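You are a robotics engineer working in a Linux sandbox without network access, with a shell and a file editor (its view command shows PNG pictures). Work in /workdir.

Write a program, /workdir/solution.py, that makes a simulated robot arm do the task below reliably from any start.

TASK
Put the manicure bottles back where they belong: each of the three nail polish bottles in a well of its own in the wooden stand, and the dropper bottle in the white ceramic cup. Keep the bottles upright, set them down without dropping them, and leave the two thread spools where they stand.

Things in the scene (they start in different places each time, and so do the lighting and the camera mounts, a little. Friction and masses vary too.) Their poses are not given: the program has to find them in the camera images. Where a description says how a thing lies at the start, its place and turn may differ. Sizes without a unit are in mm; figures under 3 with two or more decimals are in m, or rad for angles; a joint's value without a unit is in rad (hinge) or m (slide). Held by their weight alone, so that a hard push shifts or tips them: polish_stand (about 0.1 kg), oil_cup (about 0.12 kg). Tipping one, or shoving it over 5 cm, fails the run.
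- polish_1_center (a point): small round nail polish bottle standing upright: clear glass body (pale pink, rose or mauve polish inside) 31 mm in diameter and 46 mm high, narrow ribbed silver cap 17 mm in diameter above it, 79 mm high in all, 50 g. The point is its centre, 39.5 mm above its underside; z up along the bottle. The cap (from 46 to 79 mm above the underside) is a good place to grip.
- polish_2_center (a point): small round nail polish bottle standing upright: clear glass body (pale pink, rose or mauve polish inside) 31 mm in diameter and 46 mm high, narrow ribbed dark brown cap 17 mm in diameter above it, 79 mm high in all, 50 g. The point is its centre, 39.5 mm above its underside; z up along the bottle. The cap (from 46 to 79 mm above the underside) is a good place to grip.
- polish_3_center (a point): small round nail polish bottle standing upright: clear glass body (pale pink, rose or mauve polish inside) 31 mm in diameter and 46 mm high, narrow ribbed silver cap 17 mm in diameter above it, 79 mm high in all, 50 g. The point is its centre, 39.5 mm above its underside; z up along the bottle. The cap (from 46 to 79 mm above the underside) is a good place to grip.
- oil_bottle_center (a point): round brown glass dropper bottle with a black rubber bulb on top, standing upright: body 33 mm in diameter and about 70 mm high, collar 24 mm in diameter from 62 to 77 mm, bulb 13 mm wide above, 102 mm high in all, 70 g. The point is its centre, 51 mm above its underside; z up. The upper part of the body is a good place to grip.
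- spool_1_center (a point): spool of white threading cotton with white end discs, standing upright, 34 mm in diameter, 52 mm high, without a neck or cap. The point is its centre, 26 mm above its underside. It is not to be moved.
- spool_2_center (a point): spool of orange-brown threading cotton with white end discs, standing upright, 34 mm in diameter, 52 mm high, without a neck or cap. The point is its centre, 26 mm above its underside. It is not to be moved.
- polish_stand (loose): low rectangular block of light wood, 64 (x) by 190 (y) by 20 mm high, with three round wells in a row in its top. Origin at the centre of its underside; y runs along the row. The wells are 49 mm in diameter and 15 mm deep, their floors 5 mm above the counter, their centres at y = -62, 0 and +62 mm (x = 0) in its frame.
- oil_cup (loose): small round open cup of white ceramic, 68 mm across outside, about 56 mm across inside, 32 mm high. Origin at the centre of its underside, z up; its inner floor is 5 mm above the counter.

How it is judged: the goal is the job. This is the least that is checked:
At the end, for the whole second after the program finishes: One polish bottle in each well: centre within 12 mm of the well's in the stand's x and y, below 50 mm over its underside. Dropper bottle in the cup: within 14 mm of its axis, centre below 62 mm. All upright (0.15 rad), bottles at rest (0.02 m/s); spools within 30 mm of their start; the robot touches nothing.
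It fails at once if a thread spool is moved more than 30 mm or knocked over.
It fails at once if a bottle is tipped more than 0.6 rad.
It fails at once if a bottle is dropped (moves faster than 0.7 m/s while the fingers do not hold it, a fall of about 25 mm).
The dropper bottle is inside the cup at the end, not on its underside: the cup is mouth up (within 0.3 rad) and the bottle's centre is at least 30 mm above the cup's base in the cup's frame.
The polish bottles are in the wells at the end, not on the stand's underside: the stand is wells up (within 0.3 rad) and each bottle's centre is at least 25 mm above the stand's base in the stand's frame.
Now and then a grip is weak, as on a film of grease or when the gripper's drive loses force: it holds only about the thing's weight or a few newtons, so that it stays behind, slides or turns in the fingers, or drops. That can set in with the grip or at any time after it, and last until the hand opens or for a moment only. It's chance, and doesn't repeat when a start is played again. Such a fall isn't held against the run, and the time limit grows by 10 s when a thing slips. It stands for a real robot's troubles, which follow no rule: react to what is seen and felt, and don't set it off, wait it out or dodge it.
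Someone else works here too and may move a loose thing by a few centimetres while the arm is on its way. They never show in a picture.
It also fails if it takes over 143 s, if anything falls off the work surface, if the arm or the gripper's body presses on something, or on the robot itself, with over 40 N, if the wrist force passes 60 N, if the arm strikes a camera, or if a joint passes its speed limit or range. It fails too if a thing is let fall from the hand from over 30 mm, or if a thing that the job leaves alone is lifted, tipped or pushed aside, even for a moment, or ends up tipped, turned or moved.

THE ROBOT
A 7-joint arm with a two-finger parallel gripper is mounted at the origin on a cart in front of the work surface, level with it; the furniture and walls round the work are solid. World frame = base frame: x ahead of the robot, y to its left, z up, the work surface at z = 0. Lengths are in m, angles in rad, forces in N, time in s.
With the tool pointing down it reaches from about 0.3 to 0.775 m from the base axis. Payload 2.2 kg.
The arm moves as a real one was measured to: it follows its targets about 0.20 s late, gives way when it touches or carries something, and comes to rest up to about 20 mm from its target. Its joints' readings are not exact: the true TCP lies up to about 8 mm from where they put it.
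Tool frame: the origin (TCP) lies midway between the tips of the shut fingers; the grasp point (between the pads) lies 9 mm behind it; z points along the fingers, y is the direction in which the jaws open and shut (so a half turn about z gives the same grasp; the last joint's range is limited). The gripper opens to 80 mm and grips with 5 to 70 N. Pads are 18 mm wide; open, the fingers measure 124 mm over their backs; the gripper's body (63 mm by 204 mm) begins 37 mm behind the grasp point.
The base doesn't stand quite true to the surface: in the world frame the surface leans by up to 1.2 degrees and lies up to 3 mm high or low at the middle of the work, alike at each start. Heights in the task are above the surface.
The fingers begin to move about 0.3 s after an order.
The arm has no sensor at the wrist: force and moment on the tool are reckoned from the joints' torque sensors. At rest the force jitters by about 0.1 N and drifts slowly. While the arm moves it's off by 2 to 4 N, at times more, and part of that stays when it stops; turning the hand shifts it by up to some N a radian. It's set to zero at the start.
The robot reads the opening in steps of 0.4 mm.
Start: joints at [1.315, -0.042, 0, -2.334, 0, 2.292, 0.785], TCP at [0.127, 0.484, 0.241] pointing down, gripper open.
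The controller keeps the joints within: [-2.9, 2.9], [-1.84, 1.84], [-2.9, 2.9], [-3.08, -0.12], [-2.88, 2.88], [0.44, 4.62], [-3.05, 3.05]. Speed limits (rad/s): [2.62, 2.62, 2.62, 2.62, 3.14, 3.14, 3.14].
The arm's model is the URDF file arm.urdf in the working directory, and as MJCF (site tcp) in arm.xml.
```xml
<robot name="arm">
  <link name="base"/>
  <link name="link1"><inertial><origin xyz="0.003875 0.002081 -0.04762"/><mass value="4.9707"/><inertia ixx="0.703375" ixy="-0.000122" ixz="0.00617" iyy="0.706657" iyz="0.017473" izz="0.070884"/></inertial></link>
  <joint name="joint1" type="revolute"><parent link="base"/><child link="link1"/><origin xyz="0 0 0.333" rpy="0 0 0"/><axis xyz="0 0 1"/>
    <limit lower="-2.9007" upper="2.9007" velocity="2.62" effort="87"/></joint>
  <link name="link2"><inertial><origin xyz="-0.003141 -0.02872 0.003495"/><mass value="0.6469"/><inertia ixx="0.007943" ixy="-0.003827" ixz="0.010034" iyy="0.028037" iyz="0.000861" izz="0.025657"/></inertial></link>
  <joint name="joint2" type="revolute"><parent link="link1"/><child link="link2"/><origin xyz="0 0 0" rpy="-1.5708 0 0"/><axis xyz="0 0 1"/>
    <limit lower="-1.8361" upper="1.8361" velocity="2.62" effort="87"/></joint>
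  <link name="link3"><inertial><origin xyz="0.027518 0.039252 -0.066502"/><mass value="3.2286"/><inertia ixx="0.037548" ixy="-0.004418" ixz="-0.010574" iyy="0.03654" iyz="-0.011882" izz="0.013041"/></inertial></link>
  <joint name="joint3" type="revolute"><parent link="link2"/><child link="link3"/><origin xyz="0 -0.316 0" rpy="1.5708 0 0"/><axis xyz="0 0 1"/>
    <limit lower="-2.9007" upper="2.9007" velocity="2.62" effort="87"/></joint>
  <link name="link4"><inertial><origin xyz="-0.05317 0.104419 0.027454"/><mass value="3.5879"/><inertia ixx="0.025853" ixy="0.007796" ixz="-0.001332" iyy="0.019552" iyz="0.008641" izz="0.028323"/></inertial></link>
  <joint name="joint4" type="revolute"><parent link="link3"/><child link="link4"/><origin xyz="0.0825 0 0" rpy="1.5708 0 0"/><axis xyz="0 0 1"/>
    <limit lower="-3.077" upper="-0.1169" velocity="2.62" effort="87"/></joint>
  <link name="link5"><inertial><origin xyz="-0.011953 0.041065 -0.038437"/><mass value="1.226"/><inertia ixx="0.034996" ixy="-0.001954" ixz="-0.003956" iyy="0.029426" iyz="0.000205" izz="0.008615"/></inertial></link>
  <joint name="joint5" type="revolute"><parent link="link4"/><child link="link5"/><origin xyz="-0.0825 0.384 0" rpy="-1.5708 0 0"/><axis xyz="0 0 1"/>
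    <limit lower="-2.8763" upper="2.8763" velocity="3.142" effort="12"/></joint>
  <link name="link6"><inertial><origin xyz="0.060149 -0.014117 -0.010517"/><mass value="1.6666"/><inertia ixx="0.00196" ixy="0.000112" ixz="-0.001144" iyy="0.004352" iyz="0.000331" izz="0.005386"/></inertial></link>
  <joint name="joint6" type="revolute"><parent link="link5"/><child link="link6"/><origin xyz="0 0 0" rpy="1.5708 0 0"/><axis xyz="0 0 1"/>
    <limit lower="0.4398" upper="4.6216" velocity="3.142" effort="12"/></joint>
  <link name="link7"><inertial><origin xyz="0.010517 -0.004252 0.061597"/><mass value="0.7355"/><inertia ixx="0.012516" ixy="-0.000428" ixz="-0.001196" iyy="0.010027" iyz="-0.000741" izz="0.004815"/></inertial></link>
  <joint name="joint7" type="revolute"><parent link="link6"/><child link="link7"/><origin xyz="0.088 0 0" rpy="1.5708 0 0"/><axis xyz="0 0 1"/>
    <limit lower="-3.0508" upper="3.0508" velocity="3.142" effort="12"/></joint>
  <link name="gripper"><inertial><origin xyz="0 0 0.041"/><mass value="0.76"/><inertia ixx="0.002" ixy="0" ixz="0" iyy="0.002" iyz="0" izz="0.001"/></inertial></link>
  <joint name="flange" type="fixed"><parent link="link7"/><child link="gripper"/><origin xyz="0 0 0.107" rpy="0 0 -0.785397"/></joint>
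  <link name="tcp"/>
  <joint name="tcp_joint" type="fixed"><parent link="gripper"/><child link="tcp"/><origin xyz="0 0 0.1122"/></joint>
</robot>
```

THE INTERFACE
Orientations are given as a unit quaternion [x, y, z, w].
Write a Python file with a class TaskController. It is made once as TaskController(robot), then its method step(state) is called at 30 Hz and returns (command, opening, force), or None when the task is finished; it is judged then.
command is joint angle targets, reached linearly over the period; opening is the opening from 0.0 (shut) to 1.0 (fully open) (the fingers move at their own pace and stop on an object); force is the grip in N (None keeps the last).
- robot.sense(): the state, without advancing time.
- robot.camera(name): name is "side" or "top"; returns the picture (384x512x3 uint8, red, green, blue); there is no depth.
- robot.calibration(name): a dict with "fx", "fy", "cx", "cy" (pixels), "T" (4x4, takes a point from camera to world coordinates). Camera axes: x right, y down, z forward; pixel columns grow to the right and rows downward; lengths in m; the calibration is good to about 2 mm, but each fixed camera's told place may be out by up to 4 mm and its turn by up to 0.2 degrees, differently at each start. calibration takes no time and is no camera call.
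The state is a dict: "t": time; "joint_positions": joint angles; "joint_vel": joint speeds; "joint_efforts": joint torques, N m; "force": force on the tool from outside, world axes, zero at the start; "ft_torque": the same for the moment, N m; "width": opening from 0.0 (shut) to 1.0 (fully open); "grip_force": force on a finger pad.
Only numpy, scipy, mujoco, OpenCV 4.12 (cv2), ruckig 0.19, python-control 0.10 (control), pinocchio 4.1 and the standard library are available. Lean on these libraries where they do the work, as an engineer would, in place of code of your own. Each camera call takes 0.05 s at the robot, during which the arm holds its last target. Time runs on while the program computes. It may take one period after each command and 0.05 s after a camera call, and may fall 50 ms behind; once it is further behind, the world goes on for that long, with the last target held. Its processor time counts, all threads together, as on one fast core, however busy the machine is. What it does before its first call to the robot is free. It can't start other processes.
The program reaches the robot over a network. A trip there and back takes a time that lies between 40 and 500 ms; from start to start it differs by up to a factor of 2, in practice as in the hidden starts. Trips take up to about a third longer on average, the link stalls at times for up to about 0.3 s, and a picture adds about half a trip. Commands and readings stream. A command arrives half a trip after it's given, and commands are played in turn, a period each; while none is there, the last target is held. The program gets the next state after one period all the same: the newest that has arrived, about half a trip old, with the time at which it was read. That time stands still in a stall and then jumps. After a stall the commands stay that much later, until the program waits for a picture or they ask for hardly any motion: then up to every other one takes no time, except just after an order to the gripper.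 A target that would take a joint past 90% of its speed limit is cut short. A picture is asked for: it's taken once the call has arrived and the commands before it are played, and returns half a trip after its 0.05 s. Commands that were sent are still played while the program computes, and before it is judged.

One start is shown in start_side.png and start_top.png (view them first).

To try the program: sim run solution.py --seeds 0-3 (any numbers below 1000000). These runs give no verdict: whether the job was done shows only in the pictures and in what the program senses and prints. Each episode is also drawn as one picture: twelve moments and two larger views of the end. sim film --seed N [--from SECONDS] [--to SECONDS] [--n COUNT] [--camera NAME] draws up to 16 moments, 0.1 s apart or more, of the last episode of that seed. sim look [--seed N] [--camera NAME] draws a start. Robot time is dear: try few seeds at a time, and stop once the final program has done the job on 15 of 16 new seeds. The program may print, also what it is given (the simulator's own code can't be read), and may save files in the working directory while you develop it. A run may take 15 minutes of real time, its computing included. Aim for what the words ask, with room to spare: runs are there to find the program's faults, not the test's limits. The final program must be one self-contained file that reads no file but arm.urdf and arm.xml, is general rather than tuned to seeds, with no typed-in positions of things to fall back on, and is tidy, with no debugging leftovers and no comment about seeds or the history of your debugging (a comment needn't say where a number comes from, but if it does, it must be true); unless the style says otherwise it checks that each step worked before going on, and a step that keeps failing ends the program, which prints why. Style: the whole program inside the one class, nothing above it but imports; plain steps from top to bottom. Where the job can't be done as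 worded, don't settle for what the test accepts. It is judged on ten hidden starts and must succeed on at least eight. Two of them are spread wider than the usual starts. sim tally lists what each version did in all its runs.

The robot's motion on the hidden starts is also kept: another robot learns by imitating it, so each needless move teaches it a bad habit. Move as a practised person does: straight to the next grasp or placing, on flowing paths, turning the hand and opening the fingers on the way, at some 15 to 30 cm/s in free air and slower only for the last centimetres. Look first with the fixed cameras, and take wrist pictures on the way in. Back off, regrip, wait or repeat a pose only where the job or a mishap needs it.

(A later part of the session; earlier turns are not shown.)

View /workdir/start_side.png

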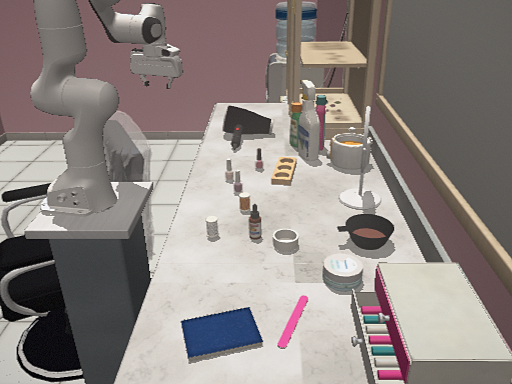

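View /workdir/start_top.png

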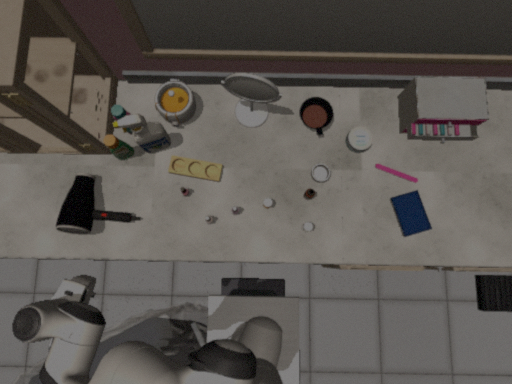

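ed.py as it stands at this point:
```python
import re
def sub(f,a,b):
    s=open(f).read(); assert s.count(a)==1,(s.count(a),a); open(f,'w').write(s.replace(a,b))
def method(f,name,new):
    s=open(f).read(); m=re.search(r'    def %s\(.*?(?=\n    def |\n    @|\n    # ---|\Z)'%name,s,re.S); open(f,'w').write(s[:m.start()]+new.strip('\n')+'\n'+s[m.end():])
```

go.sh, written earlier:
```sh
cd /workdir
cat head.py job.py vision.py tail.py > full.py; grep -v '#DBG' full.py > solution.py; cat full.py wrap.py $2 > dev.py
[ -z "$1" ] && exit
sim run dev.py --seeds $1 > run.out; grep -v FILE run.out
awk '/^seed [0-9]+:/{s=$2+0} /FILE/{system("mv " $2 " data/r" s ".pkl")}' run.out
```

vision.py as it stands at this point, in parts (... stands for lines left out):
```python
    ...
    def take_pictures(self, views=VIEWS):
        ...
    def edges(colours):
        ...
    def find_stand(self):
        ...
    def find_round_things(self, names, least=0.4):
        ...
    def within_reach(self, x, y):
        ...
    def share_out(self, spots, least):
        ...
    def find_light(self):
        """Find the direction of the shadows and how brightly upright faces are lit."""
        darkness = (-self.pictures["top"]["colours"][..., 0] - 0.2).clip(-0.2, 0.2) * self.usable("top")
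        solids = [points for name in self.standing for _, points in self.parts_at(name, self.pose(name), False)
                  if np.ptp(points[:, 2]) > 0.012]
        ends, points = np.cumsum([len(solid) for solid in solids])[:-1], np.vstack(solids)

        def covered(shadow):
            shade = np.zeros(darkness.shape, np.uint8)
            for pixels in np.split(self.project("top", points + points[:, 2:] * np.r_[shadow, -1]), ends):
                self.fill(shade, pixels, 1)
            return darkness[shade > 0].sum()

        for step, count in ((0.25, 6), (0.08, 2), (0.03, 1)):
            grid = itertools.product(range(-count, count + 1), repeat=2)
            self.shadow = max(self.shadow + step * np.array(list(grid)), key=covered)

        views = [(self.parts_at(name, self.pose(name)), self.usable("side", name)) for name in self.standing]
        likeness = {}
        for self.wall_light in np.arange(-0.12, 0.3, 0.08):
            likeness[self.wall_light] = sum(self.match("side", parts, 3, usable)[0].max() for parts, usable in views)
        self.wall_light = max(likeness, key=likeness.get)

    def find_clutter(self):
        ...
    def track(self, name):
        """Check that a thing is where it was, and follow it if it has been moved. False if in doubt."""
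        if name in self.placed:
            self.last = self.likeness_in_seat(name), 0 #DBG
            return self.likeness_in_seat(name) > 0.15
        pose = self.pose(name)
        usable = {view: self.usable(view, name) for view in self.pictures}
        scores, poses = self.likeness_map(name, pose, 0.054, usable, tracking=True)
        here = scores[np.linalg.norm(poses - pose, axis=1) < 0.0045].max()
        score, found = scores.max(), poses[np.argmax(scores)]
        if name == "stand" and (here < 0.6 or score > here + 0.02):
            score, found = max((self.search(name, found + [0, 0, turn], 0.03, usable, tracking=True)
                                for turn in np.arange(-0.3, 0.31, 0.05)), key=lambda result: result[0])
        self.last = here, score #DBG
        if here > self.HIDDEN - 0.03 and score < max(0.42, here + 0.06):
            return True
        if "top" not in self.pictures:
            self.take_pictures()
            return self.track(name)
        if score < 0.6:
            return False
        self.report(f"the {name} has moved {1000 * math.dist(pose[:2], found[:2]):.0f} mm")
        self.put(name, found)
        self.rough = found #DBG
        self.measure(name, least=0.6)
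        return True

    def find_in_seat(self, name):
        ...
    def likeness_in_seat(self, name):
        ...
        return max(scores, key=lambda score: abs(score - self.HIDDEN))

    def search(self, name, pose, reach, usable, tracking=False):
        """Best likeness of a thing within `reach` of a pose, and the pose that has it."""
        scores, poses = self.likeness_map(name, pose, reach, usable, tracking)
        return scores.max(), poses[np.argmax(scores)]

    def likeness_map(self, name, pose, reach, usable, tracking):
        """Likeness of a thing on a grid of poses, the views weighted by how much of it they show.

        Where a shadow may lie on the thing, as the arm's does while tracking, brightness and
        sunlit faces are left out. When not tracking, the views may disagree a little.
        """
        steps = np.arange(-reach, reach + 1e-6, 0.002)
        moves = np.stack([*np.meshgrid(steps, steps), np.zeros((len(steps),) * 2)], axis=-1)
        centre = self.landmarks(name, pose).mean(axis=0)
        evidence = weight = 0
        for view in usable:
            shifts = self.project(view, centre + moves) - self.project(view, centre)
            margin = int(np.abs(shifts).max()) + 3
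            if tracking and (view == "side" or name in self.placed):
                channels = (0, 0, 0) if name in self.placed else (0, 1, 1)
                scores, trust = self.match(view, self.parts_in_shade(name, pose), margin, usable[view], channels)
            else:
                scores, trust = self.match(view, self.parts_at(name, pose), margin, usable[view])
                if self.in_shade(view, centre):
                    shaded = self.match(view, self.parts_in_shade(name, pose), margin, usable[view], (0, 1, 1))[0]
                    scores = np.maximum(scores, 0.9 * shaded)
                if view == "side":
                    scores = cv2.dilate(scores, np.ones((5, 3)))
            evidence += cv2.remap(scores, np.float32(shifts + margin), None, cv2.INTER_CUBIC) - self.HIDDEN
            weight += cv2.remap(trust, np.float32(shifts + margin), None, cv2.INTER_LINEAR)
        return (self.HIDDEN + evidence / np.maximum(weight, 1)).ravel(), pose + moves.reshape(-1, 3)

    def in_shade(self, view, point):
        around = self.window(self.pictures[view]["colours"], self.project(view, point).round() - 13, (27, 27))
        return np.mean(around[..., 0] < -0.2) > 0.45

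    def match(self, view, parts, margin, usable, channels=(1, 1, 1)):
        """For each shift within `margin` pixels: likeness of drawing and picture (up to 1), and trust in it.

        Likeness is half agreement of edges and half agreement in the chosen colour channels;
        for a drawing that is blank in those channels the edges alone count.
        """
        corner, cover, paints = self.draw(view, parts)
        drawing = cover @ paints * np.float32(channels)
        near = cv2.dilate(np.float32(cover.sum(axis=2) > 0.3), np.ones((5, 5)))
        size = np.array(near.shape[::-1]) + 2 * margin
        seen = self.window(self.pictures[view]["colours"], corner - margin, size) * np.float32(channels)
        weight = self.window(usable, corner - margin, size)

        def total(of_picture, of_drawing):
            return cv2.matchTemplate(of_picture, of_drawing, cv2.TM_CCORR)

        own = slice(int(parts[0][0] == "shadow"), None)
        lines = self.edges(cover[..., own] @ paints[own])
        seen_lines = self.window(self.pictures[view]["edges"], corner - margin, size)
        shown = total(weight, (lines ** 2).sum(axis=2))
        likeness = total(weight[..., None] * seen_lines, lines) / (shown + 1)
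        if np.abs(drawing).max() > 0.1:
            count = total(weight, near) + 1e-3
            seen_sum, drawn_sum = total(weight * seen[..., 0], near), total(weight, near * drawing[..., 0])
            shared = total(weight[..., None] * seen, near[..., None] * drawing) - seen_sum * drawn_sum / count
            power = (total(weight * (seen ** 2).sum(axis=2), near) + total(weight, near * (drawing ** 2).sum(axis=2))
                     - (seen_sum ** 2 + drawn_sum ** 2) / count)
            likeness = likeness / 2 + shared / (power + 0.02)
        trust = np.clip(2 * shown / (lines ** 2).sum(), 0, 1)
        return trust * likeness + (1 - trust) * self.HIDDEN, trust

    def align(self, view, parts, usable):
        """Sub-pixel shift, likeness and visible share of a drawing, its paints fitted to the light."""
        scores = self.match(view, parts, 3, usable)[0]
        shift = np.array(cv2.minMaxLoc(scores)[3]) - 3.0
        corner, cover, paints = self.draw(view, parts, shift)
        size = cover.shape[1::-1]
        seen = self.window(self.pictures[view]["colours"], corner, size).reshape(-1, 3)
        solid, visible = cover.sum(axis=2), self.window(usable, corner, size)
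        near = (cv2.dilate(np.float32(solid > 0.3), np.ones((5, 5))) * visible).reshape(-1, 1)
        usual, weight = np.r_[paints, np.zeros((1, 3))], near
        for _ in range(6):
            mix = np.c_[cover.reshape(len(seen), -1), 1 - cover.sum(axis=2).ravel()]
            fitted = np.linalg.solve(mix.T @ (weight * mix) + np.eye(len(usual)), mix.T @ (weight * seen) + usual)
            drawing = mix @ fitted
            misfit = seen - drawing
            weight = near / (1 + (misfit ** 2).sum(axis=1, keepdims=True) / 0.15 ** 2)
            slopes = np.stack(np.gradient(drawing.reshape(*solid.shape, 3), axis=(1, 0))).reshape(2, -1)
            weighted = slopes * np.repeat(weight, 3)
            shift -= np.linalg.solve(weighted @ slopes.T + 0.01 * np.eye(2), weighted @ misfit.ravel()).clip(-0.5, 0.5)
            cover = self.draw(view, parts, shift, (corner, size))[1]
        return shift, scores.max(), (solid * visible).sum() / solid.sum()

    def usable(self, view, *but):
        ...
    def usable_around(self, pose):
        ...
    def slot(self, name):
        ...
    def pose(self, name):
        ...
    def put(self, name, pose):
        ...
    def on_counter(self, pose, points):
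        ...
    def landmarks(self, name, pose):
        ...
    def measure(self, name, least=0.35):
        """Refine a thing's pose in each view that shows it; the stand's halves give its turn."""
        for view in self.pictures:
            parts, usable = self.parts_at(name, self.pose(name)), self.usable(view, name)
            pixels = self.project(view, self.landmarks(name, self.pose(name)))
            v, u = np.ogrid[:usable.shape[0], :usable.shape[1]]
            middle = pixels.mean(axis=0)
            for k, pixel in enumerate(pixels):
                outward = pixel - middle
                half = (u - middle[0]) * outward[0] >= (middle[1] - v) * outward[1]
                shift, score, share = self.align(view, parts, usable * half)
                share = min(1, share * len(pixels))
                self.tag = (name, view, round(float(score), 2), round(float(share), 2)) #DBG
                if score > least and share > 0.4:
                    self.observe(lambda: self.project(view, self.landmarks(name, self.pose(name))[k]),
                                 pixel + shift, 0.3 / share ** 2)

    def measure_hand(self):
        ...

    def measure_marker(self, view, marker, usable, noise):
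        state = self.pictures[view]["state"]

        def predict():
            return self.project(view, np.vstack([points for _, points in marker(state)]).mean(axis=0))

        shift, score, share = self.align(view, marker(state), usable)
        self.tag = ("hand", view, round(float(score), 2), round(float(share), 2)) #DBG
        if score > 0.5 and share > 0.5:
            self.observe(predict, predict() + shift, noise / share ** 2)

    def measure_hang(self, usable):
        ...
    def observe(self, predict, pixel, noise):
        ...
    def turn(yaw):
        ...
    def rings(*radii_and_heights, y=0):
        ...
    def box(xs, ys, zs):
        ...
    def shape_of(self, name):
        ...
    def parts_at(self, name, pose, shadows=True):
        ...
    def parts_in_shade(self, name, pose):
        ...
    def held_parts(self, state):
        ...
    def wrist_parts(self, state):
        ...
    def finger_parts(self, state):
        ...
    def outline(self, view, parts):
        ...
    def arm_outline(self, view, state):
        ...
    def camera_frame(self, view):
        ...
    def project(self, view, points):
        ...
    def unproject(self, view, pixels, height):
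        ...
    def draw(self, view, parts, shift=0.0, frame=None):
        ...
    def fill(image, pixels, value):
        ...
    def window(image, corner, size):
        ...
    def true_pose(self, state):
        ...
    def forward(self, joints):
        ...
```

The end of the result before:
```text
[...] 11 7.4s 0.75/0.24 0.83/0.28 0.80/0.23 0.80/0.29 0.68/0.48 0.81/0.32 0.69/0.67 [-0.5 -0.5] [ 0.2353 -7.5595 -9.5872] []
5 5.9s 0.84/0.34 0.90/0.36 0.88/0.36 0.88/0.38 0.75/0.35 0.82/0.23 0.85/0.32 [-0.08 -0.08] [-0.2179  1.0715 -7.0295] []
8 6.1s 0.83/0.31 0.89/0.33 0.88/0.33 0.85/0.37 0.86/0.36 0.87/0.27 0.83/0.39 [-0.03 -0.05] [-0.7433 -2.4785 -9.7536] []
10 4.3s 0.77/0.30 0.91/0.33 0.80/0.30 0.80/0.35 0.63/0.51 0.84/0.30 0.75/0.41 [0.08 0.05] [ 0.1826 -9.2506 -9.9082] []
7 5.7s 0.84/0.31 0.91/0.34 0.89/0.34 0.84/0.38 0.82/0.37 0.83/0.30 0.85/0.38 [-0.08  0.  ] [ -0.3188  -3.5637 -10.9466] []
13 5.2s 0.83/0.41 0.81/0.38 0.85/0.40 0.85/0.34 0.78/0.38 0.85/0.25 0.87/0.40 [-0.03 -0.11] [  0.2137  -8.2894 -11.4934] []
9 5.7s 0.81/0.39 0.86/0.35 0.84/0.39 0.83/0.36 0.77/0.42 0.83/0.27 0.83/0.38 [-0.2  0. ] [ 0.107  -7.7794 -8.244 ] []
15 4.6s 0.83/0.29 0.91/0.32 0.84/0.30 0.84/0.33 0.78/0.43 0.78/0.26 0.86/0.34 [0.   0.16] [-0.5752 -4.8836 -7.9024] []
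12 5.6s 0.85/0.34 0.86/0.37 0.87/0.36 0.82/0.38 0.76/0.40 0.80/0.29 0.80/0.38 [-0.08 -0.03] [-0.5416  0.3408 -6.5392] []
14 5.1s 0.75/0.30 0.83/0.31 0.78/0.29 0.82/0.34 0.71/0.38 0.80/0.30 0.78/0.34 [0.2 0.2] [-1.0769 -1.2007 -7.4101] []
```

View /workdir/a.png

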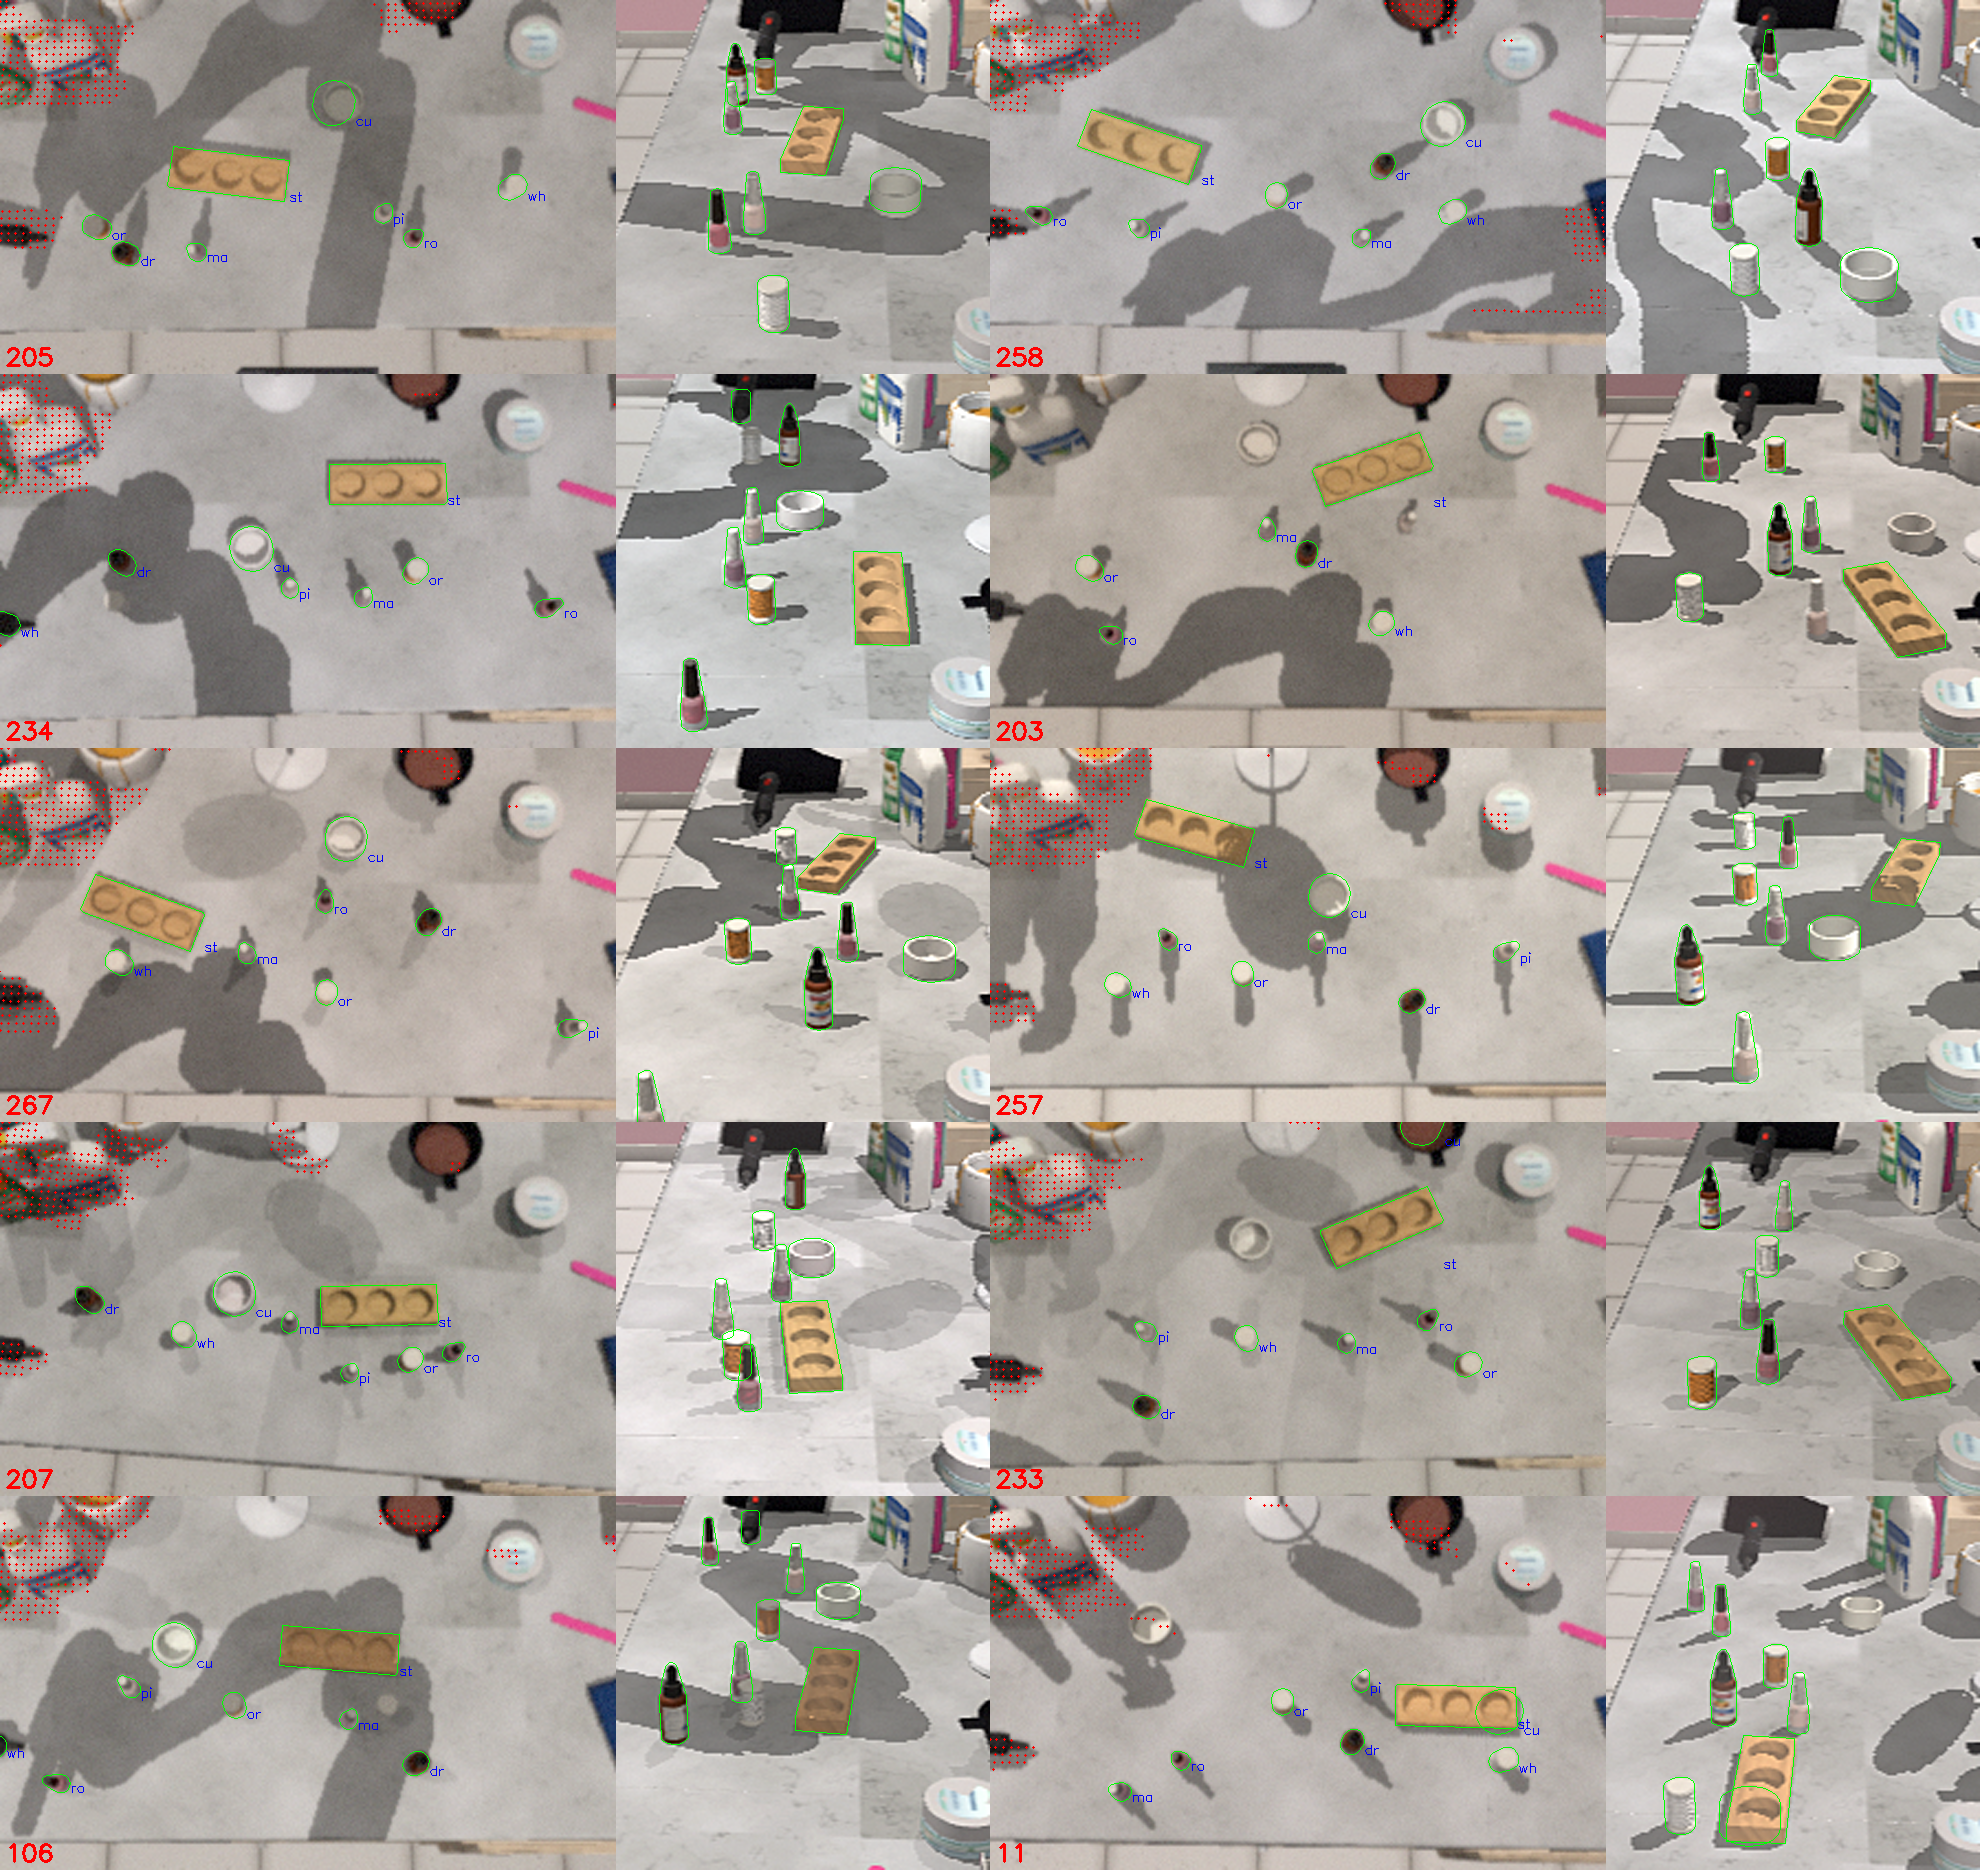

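```bash
cd /workdir; python - <<'E'
from ed import *
f='vision.py'
sub(f,'''.clip(-0.2, 0.2) * self.usable("top")
''','''.clip(-0.2, 0.2) * self.usable("top")
        broad = cv2.morphologyEx(np.uint8(darkness > 0), cv2.MORPH_OPEN, np.ones((13, 13)))
        darkness[cv2.dilate(broad, np.ones((7, 7))) > 0] = -0.02  # broad shadows belong to bigger things
        self.shadow = np.zeros(2)
''')
method(f,'parts_in_shade','''
    def parts_in_shade(self, view, name, pose):
        """A thing's parts without sunlight; from the side its upward faces then look like its walls."""
        return [(paint.removesuffix(" top") if view == "side" else paint, points)
                for paint, points in self.parts_at(name, pose, shadows=False) if paint not in ("floor", "glass")]
''')
method(f,'likeness_map','''
    def likeness_map(self, name, pose, reach, usable, tracking):
        """Likeness of a thing on a grid of poses, the views weighted by how much of it they show.

        While tracking, the arm's shadow is expected on the thing. When searching afresh, the
        views may disagree a little, and the top view has to show the thing.
        """
        steps = np.arange(-reach, reach + 1e-6, 0.002)
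        moves = np.stack([*np.meshgrid(steps, steps), np.zeros((len(steps),) * 2)], axis=-1)
        centre = self.landmarks(name, pose).mean(axis=0)
        evidence = weight = 0
        for view in usable:
            shifts = self.project(view, centre + moves) - self.project(view, centre)
            margin = int(np.abs(shifts).max()) + 3
            looks = self.looks_of(view, name, pose, shaded=tracking and view == "side")
            scores, trust = np.max([self.match(view, parts, margin, usable[view], channels)
                                    for parts, channels in looks], axis=0)
            if not tracking and view == "side":
                scores = cv2.dilate(scores, np.ones((5, 3)))
            elif not tracking:
                trust[:] = 1
            evidence += cv2.remap(scores, np.float32(shifts + margin), None, cv2.INTER_CUBIC) - self.HIDDEN
            weight += cv2.remap(trust, np.float32(shifts + margin), None, cv2.INTER_LINEAR)
        return (self.HIDDEN + evidence / np.maximum(weight, 1)).ravel(), pose + moves.reshape(-1, 3)

    def looks_of(self, view, name, pose, shaded=False):
        """The ways a thing may look there, as (parts, colour channels to compare)."""
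        if name in self.placed or shaded:
            return [(self.parts_in_shade(view, name, pose), (0, 0, 0) if name in self.placed else (0, 1, 1))]
        around = self.window(self.pictures[view]["colours"],
                             self.project(view, self.on_counter(pose, [0, 0, 0.03])).round() - 13, (27, 27))
        sunlit = [(self.parts_at(name, pose), (1, 1, 1))]
        return sunlit + self.looks_of(view, name, pose, True) if np.mean(around[..., 0] < -0.2) > 0.4 else sunlit
''')
s=open(f).read(); a=s.index('    def in_shade('); b=s.index('    def match('); open(f,'w').write(s[:a]+s[b:])
sub(f,'lines = self.edges(cover[..., own] @ paints[own])','lines = self.edges(cover[..., own] @ paints[own] * max(1, 0.36 / np.abs(paints[own]).max()))')
sub(f,'''(power + 0.02)
''','''(power + 0.02)
        elif any(channels):
            colours = self.window(self.pictures[view]["colours"], corner - margin, size)
            not_white = (colours[..., 0] < -0.62) | (np.abs(seen).max(axis=2) > 0.2)
            likeness -= total(weight * not_white, cover.sum(axis=2)) / (total(weight, cover.sum(axis=2)) + 1)
''')
sub(f,'for a drawing that is blank in those channels the edges alone count.','a white thing, blank in those channels, goes by its edges less its share of unwhite pixels.')
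sub(f,'if np.abs(drawing).max() > 0.1:','if channels[0] or np.abs(drawing).max() > 0.13:')
sub(f,'''    def align(self, view, parts, usable):''','''    def align(self, view, looks, usable):''')
sub(f,'''of a drawing, its paints fitted to the light."""
        scores = self.match(view, parts, 3, usable)[0]
''','''of the best of some looks, its paints fitted to the light."""
        scores, parts = max(((self.match(view, parts, 3, usable, channels)[0], parts) for parts, channels in looks),
                            key=lambda result: result[0].max())
''')
sub(f,'parts, usable = self.parts_at(name, self.pose(name)), self','looks, usable = self.looks_of(view, name, self.pose(name)), self')
sub(f,'self.align(view, parts, usable * half)','self.align(view, looks, usable * half)')
sub(f,'self.align(view, marker(state), usable)','self.align(view, [(marker(state), (1, 1, 1))], usable)')
E
bash go.sh; OMP_NUM_THREADS=1 python tv2.py 205 258 234 203 267 257 207 233 106 11 218 101 0 1 2 3 4 5 6 7 8 9 10 12 13 14 15
```

View /workdir/a.png

```text
267 7.4s 0.77/0.34 0.80/0.33 0.77/0.33 0.78/0.26 0.56/0.29 0.82/0.29 0.74/0.39 [0.5  0.08] [ -1.1161  -4.9315 -11.3048] []
234 8.1s 0.76/0.31 0.84/0.25 0.74/0.31 0.80/0.27 0.42/0.33 0.81/0.25 0.67/0.36 [0.78 0.25] [ -0.6829  -2.7007 -10.6552] [('cup', 'side', array([-1.38,  0.73]))]
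207 8.4s 0.72/0.34 0.85/0.34 0.78/0.34 0.70/0.31 0.68/0.40 0.82/0.37 0.72/0.40 [-0.13  0.5 ] [-0.3536  1.0673 -8.6593] []
205 10.3s 0.75/0.30 0.80/0.30 0.74/0.31 0.75/0.31 0.66/0.42 0.72/0.29 0.47/0.35 [ 0.95 -0.2 ] [-0.1062  5.6347 -8.4433] [('cup', 'side', array([ 2.89, -2.23]))]
203 8.7s 0.77/0.24 0.81/0.28 0.83/0.24 0.83/0.30 0.64/0.41 0.82/0.34 0.77/0.34 [ 0.5  -0.17] [-0.626  -4.4962 -8.102 ] []
233 8.8s 0.61/0.36 0.83/0.25 0.72/0.39 0.74/0.27 0.70/0.38 0.79/0.32 0.63/0.40 [0.42 0.78] [-1.501  -1.3834 -8.0838] []
257 10.1s 0.70/0.28 0.83/0.00 0.77/0.31 0.75/0.26 0.65/0.41 0.80/0.30 0.63/0.43 [-1.22 -0.03] [ -0.8986  -3.7312 -10.7643] [('cup', 'side', array([0.91, 2.14]))]
258 9.8s 0.74/0.35 0.73/0.36 0.71/0.35 0.78/0.32 0.57/0.31 0.78/0.26 0.66/0.50 [ 0.42 -0.7 ] [-0.2692 -0.1274 -9.5764] []
0 5.4s 0.71/0.34 0.85/0.34 0.87/0.36 0.70/0.39 0.78/0.36 0.83/0.30 0.80/0.33 [ 0.   -0.16] [ 0.0355 -7.1611 -7.1271] []
106 9.1s 0.76/0.28 0.78/0.32 0.81/0.31 0.79/0.30 0.52/0.38 0.78/0.26 0.52/0.35 [0. 0.] [ -0.585   -1.2576 -15.7373] [('cup', 'side', array([2.61, 1.51]))]
2 6.3s 0.80/0.34 0.85/0.36 0.82/0.34 0.79/0.36 0.72/0.35 0.81/0.37 0.81/0.42 [-0.03 -0.47] [  0.2626   1.0914 -10.202 ] [('pink polish', 'side', array([-0.02,  1.6 ]))]
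1 5.2s 0.71/0.31 0.87/0.33 0.78/0.28 0.78/0.32 0.69/0.37 0.84/0.32 0.72/0.35 [-0.11  0.16] [-1.0778 -3.7978 -8.7609] []
3 4.9s 0.84/0.30 0.89/0.31 0.90/0.30 0.86/0.34 0.79/0.38 0.81/0.30 0.82/0.34 [-0.11 -0.03] [ -0.5063   0.5507 -12.7974] []
4 5.2s 0.79/0.34 0.90/0.38 0.88/0.37 0.85/0.41 0.78/0.35 0.88/0.28 0.78/0.35 [-0.03 -0.11] [-0.5626 -8.6547 -4.9289] []
11 7.7s 0.71/0.24 0.82/0.28 0.79/0.24 0.80/0.28 0.65/0.36 0.82/0.30 0.63/0.55 [-0.53 -0.53] [ -0.0834  -7.5856 -12.0966] [('cup', 'side', array([1.58, 0.17]))]
218 16.7s 0.74/0.38 0.83/0.26 0.81/0.36 0.81/0.32 0.72/0.50 0.81/0.38 0.75/0.58 [-0.25 -0.55] [ 0.7969 -7.2215 -9.9706] []
6 5.2s 0.82/0.32 0.89/0.36 0.88/0.35 0.84/0.35 0.74/0.34 0.87/0.27 0.79/0.36 [-0.11 -0.03] [ -0.127   -1.4331 -10.8314] []
5 5.9s 0.84/0.35 0.90/0.36 0.88/0.36 0.88/0.38 0.75/0.28 0.82/0.23 0.85/0.31 [-0.08 -0.08] [-0.2183  1.0957 -7.0166] []
101 5.5s 0.86/0.32 0.90/0.36 0.88/0.35 0.84/0.38 0.81/0.37 0.81/0.30 0.85/0.35 [0.   0.19] [ -0.7636   2.1994 -10.4417] []
8 6.5s 0.83/0.32 0.89/0.33 0.88/0.33 0.85/0.37 0.85/0.36 0.87/0.27 0.82/0.39 [-0.03 -0.05] [-0.7408 -2.4516 -9.7545] []
7 6.1s 0.84/0.32 0.91/0.34 0.89/0.34 0.84/0.38 0.81/0.37 0.83/0.30 0.83/0.38 [-0.08  0.  ] [ -0.3176  -3.5647 -10.9374] []
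10 4.7s 0.72/0.30 0.91/0.33 0.80/0.30 0.80/0.35 0.55/0.30 0.85/0.30 0.66/0.29 [0.08 0.05] [ 0.1881 -9.2389 -9.9375] []
13 5.5s 0.82/0.39 0.81/0.37 0.85/0.38 0.85/0.34 0.75/0.38 0.85/0.25 0.83/0.38 [-0.03 -0.11] [  0.2428  -8.4334 -11.5891] []
9 5.9s 0.80/0.38 0.86/0.35 0.84/0.37 0.83/0.36 0.73/0.33 0.83/0.27 0.79/0.36 [-0.2  0. ] [ 0.1118 -7.7934 -8.2671] []
15 4.5s 0.82/0.29 0.91/0.32 0.84/0.30 0.84/0.33 0.73/0.33 0.78/0.26 0.82/0.33 [0.   0.16] [-0.5741 -4.7401 -8.1208] []
12 5.3s 0.85/0.34 0.86/0.37 0.87/0.36 0.82/0.38 0.76/0.35 0.80/0.29 0.80/0.38 [-0.08 -0.03] [-0.5416  0.3408 -6.5392] []
14 4.9s 0.74/0.30 0.83/0.31 0.78/0.29 0.82/0.34 0.68/0.38 0.80/0.27 0.74/0.32 [0.2 0.2] [-1.0742 -1.2056 -7.388 ] []
```

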